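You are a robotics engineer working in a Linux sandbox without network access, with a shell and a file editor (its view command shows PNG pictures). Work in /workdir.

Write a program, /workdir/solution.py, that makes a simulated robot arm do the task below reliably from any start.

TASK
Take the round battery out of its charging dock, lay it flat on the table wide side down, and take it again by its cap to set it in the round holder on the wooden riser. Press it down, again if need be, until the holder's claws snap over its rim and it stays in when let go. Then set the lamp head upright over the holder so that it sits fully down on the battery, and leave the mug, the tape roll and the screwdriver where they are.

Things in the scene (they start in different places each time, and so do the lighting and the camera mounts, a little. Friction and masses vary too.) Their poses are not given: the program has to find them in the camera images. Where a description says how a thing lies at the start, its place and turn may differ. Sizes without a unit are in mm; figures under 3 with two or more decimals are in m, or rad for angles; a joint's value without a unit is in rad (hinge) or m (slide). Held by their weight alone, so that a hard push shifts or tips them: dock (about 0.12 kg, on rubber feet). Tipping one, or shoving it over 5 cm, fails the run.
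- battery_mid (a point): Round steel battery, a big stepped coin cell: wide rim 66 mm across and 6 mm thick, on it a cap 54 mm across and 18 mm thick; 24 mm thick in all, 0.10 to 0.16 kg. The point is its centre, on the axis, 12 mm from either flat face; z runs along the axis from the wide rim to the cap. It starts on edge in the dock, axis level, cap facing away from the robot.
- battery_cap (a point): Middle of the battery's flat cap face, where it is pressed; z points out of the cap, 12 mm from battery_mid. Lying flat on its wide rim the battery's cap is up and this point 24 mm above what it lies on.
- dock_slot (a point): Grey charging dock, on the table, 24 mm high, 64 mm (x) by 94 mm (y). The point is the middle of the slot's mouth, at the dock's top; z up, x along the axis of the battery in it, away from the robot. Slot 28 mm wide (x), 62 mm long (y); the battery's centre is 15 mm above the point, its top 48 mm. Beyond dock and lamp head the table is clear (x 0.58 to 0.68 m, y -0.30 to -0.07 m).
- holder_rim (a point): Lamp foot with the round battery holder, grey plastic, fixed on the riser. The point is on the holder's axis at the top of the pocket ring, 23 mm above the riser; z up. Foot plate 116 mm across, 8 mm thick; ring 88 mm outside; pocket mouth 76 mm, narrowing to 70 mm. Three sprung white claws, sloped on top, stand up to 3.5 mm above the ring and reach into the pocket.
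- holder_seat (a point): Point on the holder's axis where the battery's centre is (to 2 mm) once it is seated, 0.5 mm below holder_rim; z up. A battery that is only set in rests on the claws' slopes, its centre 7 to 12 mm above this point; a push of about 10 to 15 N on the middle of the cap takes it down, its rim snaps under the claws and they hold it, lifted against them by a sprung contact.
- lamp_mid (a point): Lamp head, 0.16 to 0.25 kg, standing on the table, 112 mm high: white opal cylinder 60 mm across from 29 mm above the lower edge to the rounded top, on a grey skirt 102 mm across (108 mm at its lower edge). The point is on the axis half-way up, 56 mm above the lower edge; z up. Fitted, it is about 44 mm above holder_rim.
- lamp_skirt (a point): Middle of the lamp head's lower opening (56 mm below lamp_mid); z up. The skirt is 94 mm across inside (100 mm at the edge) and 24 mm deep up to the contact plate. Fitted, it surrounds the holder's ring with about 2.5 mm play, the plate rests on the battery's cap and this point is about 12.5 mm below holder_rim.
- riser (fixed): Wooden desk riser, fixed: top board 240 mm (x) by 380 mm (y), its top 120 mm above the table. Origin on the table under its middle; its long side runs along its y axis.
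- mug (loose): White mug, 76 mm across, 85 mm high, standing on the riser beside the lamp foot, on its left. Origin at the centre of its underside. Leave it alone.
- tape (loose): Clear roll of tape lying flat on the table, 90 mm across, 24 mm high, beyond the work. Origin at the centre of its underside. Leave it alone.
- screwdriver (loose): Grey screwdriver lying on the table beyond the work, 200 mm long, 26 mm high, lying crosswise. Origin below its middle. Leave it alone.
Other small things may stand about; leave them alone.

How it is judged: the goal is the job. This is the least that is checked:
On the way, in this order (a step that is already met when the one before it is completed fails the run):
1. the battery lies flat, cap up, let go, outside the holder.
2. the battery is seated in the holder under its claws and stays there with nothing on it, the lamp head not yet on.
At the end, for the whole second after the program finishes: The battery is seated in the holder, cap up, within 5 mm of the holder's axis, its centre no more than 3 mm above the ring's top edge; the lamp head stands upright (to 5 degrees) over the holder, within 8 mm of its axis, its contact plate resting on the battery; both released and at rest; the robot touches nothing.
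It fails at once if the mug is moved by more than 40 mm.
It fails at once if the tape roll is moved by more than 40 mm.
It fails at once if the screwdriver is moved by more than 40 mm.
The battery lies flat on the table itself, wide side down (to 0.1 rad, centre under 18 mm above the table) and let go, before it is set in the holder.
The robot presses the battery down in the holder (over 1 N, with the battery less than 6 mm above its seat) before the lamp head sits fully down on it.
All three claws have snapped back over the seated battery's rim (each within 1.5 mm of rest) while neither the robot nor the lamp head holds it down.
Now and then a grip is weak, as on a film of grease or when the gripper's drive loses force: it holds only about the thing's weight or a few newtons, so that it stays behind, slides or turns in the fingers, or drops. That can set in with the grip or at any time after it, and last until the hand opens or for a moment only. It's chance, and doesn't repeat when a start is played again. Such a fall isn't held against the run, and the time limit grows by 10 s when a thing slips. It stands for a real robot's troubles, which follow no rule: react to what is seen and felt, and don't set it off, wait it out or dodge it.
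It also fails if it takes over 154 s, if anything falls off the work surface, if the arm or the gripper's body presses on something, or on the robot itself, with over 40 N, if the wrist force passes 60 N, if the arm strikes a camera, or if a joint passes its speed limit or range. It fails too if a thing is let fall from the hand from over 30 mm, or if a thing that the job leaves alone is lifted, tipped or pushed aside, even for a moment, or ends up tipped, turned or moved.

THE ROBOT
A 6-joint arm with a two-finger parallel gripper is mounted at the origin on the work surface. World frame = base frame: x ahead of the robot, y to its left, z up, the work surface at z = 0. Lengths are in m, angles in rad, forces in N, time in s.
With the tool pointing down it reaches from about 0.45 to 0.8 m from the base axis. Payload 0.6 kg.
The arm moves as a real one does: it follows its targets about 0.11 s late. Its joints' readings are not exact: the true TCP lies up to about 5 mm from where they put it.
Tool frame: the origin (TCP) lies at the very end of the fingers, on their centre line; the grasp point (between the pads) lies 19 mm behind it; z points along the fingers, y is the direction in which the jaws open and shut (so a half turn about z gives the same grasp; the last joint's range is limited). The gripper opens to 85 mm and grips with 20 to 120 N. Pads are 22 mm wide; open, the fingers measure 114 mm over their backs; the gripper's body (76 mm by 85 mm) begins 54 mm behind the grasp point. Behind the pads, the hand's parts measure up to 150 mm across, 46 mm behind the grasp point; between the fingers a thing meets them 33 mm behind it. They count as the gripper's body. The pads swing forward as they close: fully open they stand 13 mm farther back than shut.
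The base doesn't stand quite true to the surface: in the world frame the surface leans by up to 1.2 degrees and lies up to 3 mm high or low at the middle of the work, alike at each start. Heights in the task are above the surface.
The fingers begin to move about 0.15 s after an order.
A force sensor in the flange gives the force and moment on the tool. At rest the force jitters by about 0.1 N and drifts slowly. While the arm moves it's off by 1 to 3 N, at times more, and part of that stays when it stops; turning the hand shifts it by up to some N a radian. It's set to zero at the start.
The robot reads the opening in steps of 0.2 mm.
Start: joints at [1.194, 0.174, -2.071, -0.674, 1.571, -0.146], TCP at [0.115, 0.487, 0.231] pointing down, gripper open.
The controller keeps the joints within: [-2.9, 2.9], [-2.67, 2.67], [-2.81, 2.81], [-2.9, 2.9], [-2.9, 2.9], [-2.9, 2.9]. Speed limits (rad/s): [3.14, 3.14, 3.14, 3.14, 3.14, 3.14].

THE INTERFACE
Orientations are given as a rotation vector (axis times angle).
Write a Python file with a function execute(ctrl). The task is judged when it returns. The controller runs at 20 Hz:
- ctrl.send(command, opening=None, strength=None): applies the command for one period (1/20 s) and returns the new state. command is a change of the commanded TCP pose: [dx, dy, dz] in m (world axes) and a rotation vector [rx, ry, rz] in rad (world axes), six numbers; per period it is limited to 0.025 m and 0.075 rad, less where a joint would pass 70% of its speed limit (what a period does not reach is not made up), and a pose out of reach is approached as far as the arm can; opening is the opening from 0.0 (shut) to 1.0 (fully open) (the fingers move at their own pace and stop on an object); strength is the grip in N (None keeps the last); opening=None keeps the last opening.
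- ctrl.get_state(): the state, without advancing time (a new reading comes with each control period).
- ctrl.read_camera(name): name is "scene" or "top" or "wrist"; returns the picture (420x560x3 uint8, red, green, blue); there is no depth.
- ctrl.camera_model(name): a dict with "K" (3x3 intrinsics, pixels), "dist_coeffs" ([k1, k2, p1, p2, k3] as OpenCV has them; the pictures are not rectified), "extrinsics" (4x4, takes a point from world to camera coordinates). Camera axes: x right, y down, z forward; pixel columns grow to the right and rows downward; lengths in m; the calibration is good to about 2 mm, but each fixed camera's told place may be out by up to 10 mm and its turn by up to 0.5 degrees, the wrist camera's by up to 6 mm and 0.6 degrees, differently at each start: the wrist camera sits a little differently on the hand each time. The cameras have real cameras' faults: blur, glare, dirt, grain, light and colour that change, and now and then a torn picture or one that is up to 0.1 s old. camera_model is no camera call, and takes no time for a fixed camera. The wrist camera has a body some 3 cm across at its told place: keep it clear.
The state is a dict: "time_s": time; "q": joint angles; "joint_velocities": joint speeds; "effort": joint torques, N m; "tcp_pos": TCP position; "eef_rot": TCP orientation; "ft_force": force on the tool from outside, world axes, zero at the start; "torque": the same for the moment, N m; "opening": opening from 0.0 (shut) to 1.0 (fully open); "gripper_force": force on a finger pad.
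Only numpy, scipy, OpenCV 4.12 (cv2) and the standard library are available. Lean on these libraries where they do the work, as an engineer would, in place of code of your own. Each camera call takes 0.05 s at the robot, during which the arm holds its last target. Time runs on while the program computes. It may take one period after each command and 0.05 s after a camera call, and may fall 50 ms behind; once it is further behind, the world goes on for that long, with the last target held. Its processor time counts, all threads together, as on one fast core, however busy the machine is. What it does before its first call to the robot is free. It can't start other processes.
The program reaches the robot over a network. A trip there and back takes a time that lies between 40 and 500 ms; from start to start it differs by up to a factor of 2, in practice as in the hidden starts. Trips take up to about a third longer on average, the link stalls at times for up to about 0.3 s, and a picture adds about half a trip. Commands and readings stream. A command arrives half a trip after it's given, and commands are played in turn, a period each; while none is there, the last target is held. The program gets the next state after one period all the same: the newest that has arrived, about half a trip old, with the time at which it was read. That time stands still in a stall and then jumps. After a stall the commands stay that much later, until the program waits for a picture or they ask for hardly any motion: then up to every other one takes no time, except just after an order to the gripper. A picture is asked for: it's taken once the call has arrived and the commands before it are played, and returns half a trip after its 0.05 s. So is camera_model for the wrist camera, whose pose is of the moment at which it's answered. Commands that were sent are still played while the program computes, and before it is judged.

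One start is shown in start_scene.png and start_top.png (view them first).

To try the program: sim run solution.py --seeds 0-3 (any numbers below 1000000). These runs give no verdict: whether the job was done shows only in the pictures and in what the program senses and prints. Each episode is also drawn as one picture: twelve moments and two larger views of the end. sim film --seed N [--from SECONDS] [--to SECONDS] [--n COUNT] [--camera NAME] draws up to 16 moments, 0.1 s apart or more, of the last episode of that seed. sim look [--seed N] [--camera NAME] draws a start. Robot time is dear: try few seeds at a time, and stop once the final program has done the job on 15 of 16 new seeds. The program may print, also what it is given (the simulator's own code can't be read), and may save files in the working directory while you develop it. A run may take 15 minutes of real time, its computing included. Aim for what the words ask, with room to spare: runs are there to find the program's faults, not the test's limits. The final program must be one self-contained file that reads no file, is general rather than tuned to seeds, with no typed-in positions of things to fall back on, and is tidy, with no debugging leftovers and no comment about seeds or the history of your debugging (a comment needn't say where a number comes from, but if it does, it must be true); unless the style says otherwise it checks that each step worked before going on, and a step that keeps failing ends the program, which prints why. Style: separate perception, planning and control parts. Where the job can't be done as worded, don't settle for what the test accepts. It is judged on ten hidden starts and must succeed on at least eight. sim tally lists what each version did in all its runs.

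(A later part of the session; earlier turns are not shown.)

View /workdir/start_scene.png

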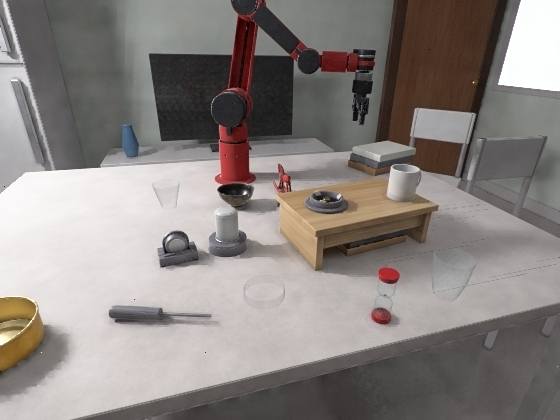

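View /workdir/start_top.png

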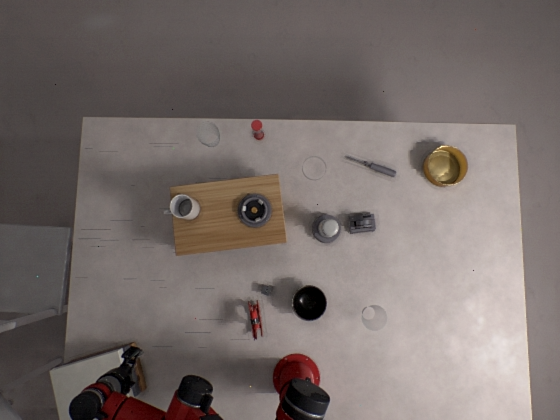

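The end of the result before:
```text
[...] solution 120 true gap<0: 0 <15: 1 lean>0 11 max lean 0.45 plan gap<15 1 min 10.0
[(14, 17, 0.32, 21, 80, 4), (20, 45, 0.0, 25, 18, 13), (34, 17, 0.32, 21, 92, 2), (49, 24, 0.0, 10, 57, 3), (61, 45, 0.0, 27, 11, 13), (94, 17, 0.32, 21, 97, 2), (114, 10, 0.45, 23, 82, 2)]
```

```bash
cd /workdir && sed -n '1,/^# toppled/p' dev/t13.py > dev/t16.py && OMP_NUM_THREADS=1 python3 dev/t16.py; awk 'length>120{print FNR}' solution.py; sim run solution.py --seeds 11,104-106 2>&1 | tee f2.log; sim tally | tail -2
```

```text
[45, 45, 45, 45, 45, 45, 45, 45, 45, 17, 45, 45, 45, 45, 17, 45, 45, 45, 38, 31]
down [1.0, 1.0, 0.9, 1.1, 1.1, 1.1, 1.0, 1.1, 1.0, 'the hand has', 1.0, 1.0, 'the hand has', 1.1, 1.1, 1.0, 1.1, 1.0, 1.0, 1.0] 0.21022720095000005
roll [0.7, 0.5, 0.9, 0.3, 0.0, 0.5, 0.0, 0.0, 0.0, 0.8, 0.0, 0.3, 0.0, 0.5, 0.8, 0.3, 0.6, 0.5, 0.0, 0.5] 0.4954763828499999
lamp ['there is no ', 0.0, 0.0, 0.0, 0.0, 0.0, 0.0, 0.2, 0.0, 0.0, 0.0, 0.3, 0.3, 0.3, 0.0, 0.3, 0.3, 0.3, 0.0, 0.0] 0.2683698994
seed 11: ran (84.43 s, 6.92 s of it while the program computed)
  peaks (forces smoothed over 0.04 s; joint_speed as a share of its limit): {'wrist_N': 29.47, 'joint_speed': 0.47}
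  printed:
       8.9 s  holder at [0.4987 0.2033 0.1238], fit 0.83
      12.4 s  lamp head at [ 4.113e-01 -4.408e-01 -4.000e-04], fit 0.81
      14.9 s  dock at [ 5.227e-01 -2.129e-01 -4.000e-04], fit 0.80
      14.9 s  take the battery from the dock and lay it down
      22.4 s  in hand: 2.4 mm and 0.02 rad off, fit 0.68, grip 62 N
      26.4 s  in hand: 2.3 mm and 0.02 rad off, fit 0.80, grip 63 N
      29.2 s  set down +1.1 mm from the expected height, 4.1 N
      33.5 s  battery at [ 0.601 -0.093  0.014], tilt 0.04, fit 0.69
      33.5 s  set the battery in the holder
      38.3 s  in hand: 2.4 mm and 0.01 rad off, fit 0.68, grip 65 N
      42.3 s  in hand: 2.5 mm and 0.00 rad off, fit 0.77, grip 65 N
      45.8 s  set down +1.9 mm from the expected height, 2.7 N
      48.9 s  battery at [0.498 0.202 0.158], tilt 0.05, fit 0.79
      48.9 s  press the battery down
      56.7 s  pressed with 17.2 N to -0.6 mm
      60.0 s  it stays down (-0.3 N on the fingers), claws [-0.5  0.  -0.5] mm out
      63.3 s  lamp head at [ 0.411 -0.441  0.001], tilt 0.01, fit 0.81
      63.3 s  set the lamp head on
      68.2 s  in hand: 1.6 mm and 0.01 rad off, fit 0.69, grip 65 N
      73.2 s  in hand: 1.6 mm and 0.02 rad off, fit 0.78, grip 65 N
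      79.5 s  set down -0.7 mm from the expected height, 5.2 N
      82.6 s  lamp head at [0.5   0.202 0.137], tilt 0.01, fit 0.82
      82.6 s  done
seed 104: ran (88.4 s, 7.04 s of it while the program computed)
  peaks (forces smoothed over 0.04 s; joint_speed as a share of its limit): {'wrist_N': 23.8, 'joint_speed': 0.48}
  printed:
       9.3 s  holder at [0.5684 0.2903 0.1241], fit 0.81
      11.9 s  lamp head at [ 0.4386 -0.0193  0.0029], fit 0.83
      14.2 s  dock at [ 0.4763 -0.2548  0.002 ], fit 0.78
      14.2 s  take the battery from the dock and lay it down
      20.7 s  the grip is weak, gripping again
      22.6 s  the grip is weak, gripping again
      25.7 s  in hand: 1.4 mm and 0.01 rad off, fit 0.75, grip 62 N
      29.9 s  in hand: 2.4 mm and 0.01 rad off, fit 0.88, grip 63 N
      32.9 s  set down +0.7 mm from the expected height, 2.5 N
      37.3 s  battery at [ 0.626 -0.235  0.013], tilt 0.01, fit 0.81
      37.3 s  set the battery in the holder
      42.1 s  in hand: 2.8 mm and 0.02 rad off, fit 0.76, grip 65 N
      47.0 s  in hand: 2.0 mm and 0.01 rad off, fit 0.82, grip 46 N
      50.3 s  set down +2.8 mm from the expected height, 2.5 N
      53.3 s  battery at [0.568 0.29  0.159], tilt 0.04, fit 0.80
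      53.3 s  press the battery down
      61.9 s  pressed with 17.0 N to -0.4 mm
      65.4 s  it stays down (-0.5 N on the fingers), claws [-0.4  0.  -0.4] mm out
      68.0 s  lamp head at [ 0.439 -0.019  0.005], tilt 0.01, fit 0.84
      68.0 s  set the lamp head on
      73.0 s  in hand: 1.9 mm and 0.01 rad off, fit 0.72, grip 65 N
      77.0 s  in hand: 1.3 mm and 0.01 rad off, fit 0.79, grip 65 N
      83.5 s  set down +0.2 mm from the expected height, 5.6 N
      86.7 s  lamp head at [0.57  0.29  0.138], tilt 0.00, fit 0.83
      86.7 s  done
seed 105: ran (96.98 s, 7.12 s of it while the program computed)
  peaks (forces smoothed over 0.04 s; joint_speed as a share of its limit): {'wrist_N': 26.09, 'joint_speed': 0.48}
  printed:
      10.3 s  holder at [0.5271 0.1959 0.1234], fit 0.84
      13.0 s  lamp head at [ 0.4822 -0.055   0.0033], fit 0.76
      15.6 s  dock at [ 0.4323 -0.2913  0.0008], fit 0.80
      15.6 s  take the battery from the dock and lay it down
      23.8 s  in hand: 0.8 mm and 0.01 rad off, fit 0.75, grip 62 N
      28.2 s  in hand: 3.3 mm and 0.00 rad off, fit 0.87, grip 63 N
      31.5 s  set down +0.9 mm from the expected height, 2.9 N
      36.4 s  battery at [ 0.601 -0.282  0.012], tilt 0.03, fit 0.84
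      36.4 s  set the battery in the holder
      40.1 s  the grip is weak, gripping again
      42.2 s  the grip is weak, gripping again
      45.8 s  in hand: 0.5 mm and 0.02 rad off, fit 0.77, grip 64 N
      50.8 s  in hand: 0.6 mm and 0.01 rad off, fit 0.81, grip 64 N
      55.0 s  set down +0.8 mm from the expected height, 2.5 N
      58.5 s  battery at [0.527 0.196 0.158], tilt 0.01, fit 0.83
      58.5 s  press the battery down
      68.1 s  pressed with 17.2 N to -0.3 mm
      72.0 s  it stays down (-0.6 N on the fingers), claws [-0.4 -0.5 -0.1] mm out
      74.5 s  lamp head at [ 0.482 -0.055  0.005], tilt 0.01, fit 0.82
      74.5 s  set the lamp head on
      79.8 s  in hand: 2.6 mm and 0.01 rad off, fit 0.71, grip 65 N
      83.7 s  in hand: 1.6 mm and 0.01 rad off, fit 0.75, grip 26 N
      91.6 s  set down -0.5 mm from the expected height, 5.1 N
      95.1 s  lamp head at [0.528 0.196 0.137], tilt 0.01, fit 0.82
      95.1 s  done
seed 106: ran (103.77 s, 7.42 s of it while the program computed)
  peaks (forces smoothed over 0.04 s; joint_speed as a share of its limit): {'wrist_N': 23.62, 'joint_speed': 0.48}
  printed:
      10.6 s  holder at [0.6312 0.138  0.1227], fit 0.85
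      13.2 s  lamp head at [ 0.5424 -0.0844  0.003 ], fit 0.75
      15.5 s  dock at [ 0.5783 -0.2429  0.0015], fit 0.78
      15.5 s  take the battery from the dock and lay it down
      23.5 s  in hand: 9.8 mm and 0.02 rad off, fit 0.60, grip 62 N
      24.6 s  no good grip at 49.2 mm
      28.8 s  take the battery from the dock and lay it down
      36.9 s  in hand: 2.3 mm and 0.01 rad off, fit 0.64, grip 63 N
      41.6 s  in hand: 3.3 mm and 0.00 rad off, fit 0.76, grip 63 N
      44.2 s  set down +4.4 mm from the expected height, 3.1 N
      49.1 s  battery at [ 0.65  -0.142  0.015], tilt 0.02, fit 0.73
      49.1 s  set the battery in the holder
      54.5 s  in hand: 0.4 mm and 0.03 rad off, fit 0.79, grip 65 N
      58.6 s  in hand: 0.3 mm and 0.03 rad off, fit 0.83, grip 65 N
      62.9 s  set down +0.6 mm from the expected height, 2.7 N
      66.3 s  battery at [0.631 0.138 0.156], tilt 0.03, fit 0.81
      66.3 s  press the battery down
      76.1 s  pressed with 17.3 N to -0.5 mm
      80.0 s  it stays down (-0.2 N on the fingers), claws [-0.8  0.  -0. ] mm out
      82.4 s  lamp head at [ 0.542 -0.083  0.003], tilt 0.01, fit 0.77
      82.4 s  set the lamp head on
      87.7 s  in hand: 0.5 mm and 0.01 rad off, fit 0.70, grip 65 N
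      91.6 s  in hand: 3.6 mm and 0.00 rad off, fit 0.75, grip 67 N
      98.4 s  set down +3.7 mm from the expected height, 5.4 N
     101.9 s  lamp head at [0.632 0.138 0.136], tilt 0.01, fit 0.86
     101.9 s  done
seed 11 drawn, picture: /workdir/pics/film_47_11.png
seed 104 drawn, picture: /workdir/pics/film_47_104.png
seed 105 drawn, picture: /workdir/pics/film_47_105.png
seed 106 drawn, picture: /workdir/pics/film_47_106.png
4 run
version 17, solution.py: 4 runs, on seeds 100-103; peak wrist force 26 N, highest fall 0 mm, largest shift of a thing to be left alone 2 mm
version 18, solution.py as it stands: 4 runs, on seeds 11,104-106; peak wrist force 30 N, highest fall 0 mm, largest shift of a thing to be left alone 2 mm
```

View /workdir/pics/film_47_104.png

View /workdir/pics/film_47_105.png

View /workdir/pics/film_47_106.png

```bash
cd /workdir && sim film --seed 106 --from 20.5 --to 25.5 --n 6 --camera wrist; sim film --seed 106 --from 41 --to 46 --n 6 --camera wrist;  sim film --seed 106 --from 91 --to 101 --n 9 --camera scene
```

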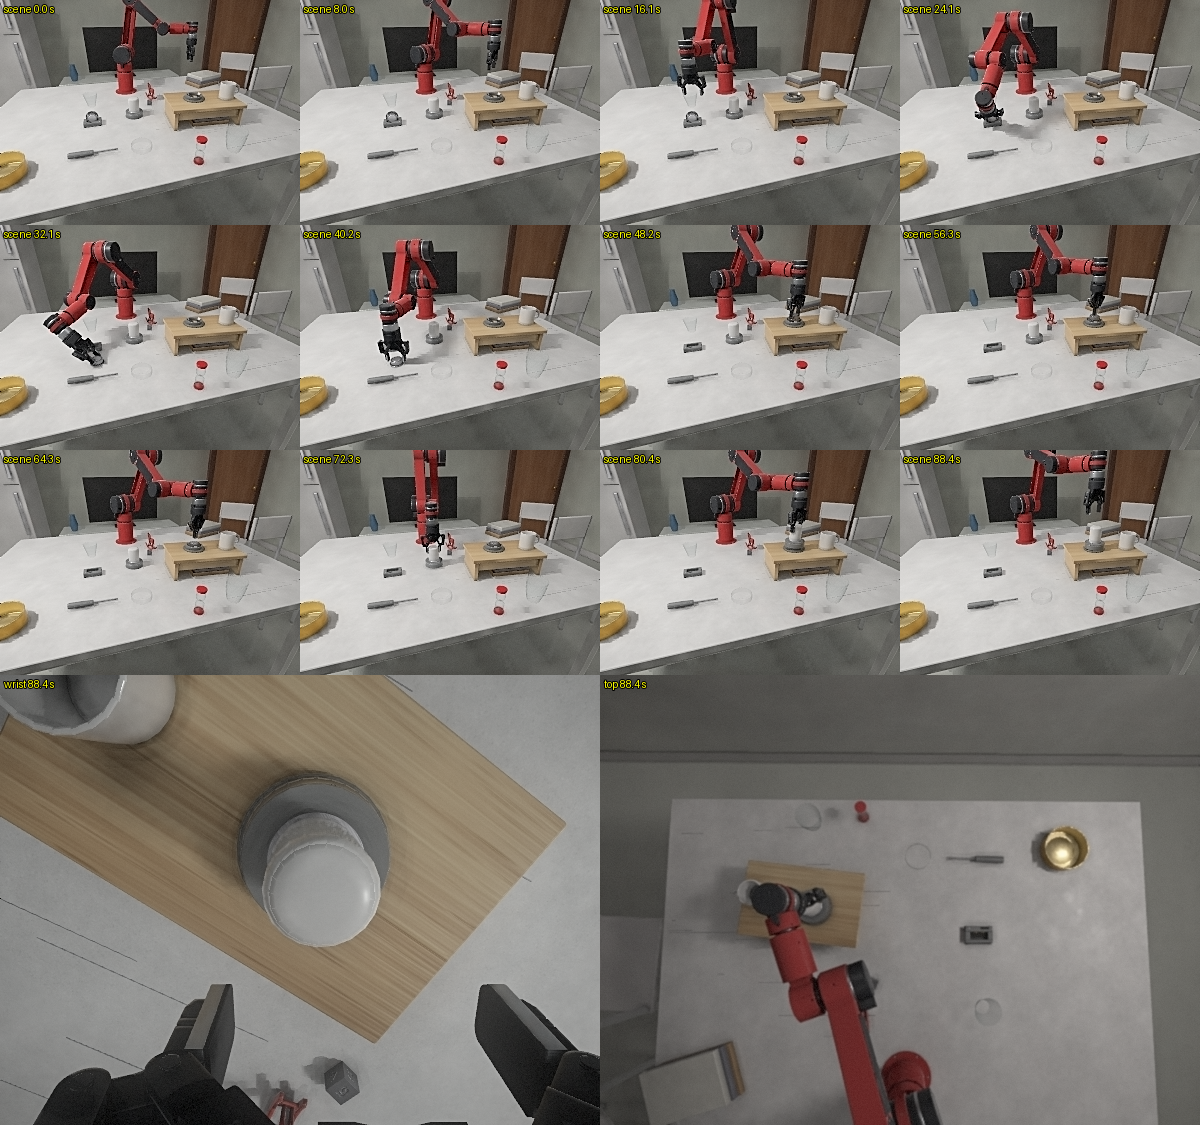

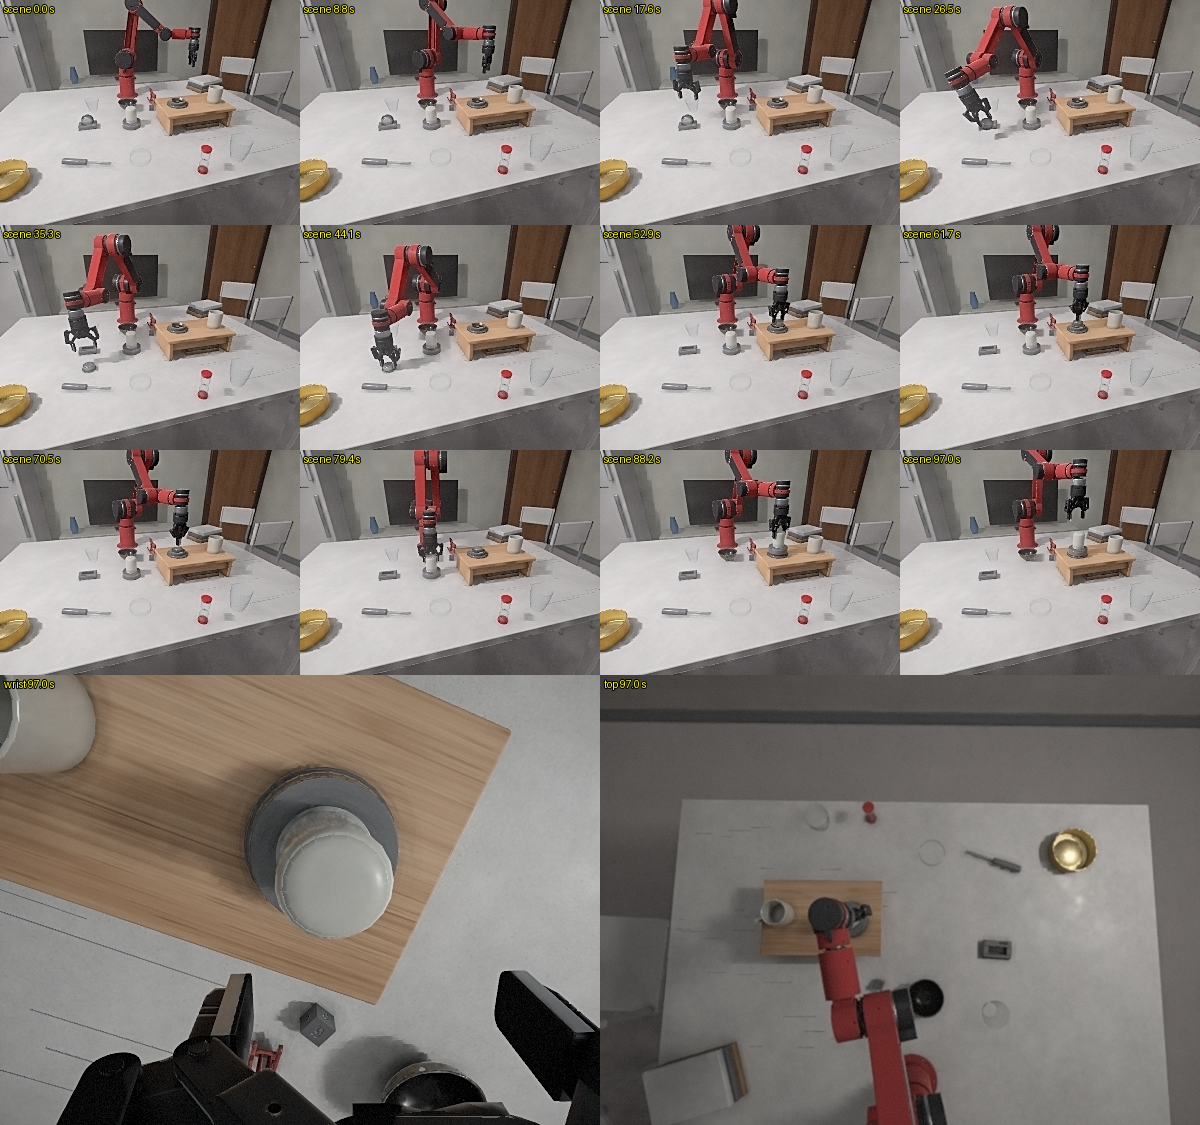

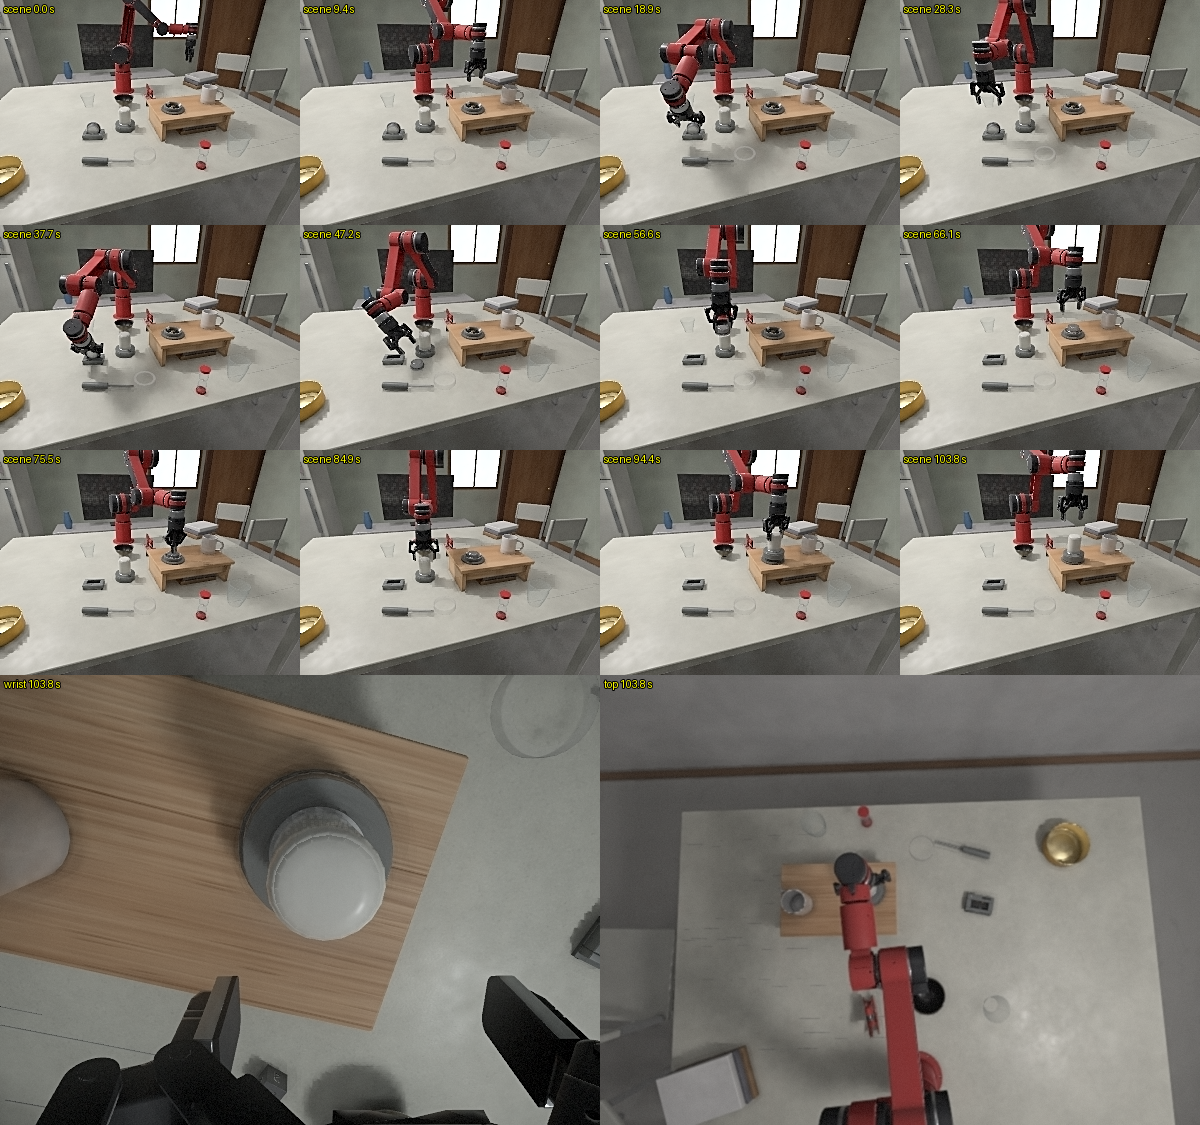

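```text
picture: /workdir/pics/part_13_106.png
picture: /workdir/pics/part_14_106.png
picture: /workdir/pics/part_15_106.png
```

View /workdir/pics/part_13_106.png

View /workdir/pics/part_14_106.png

View /workdir/pics/part_15_106.png

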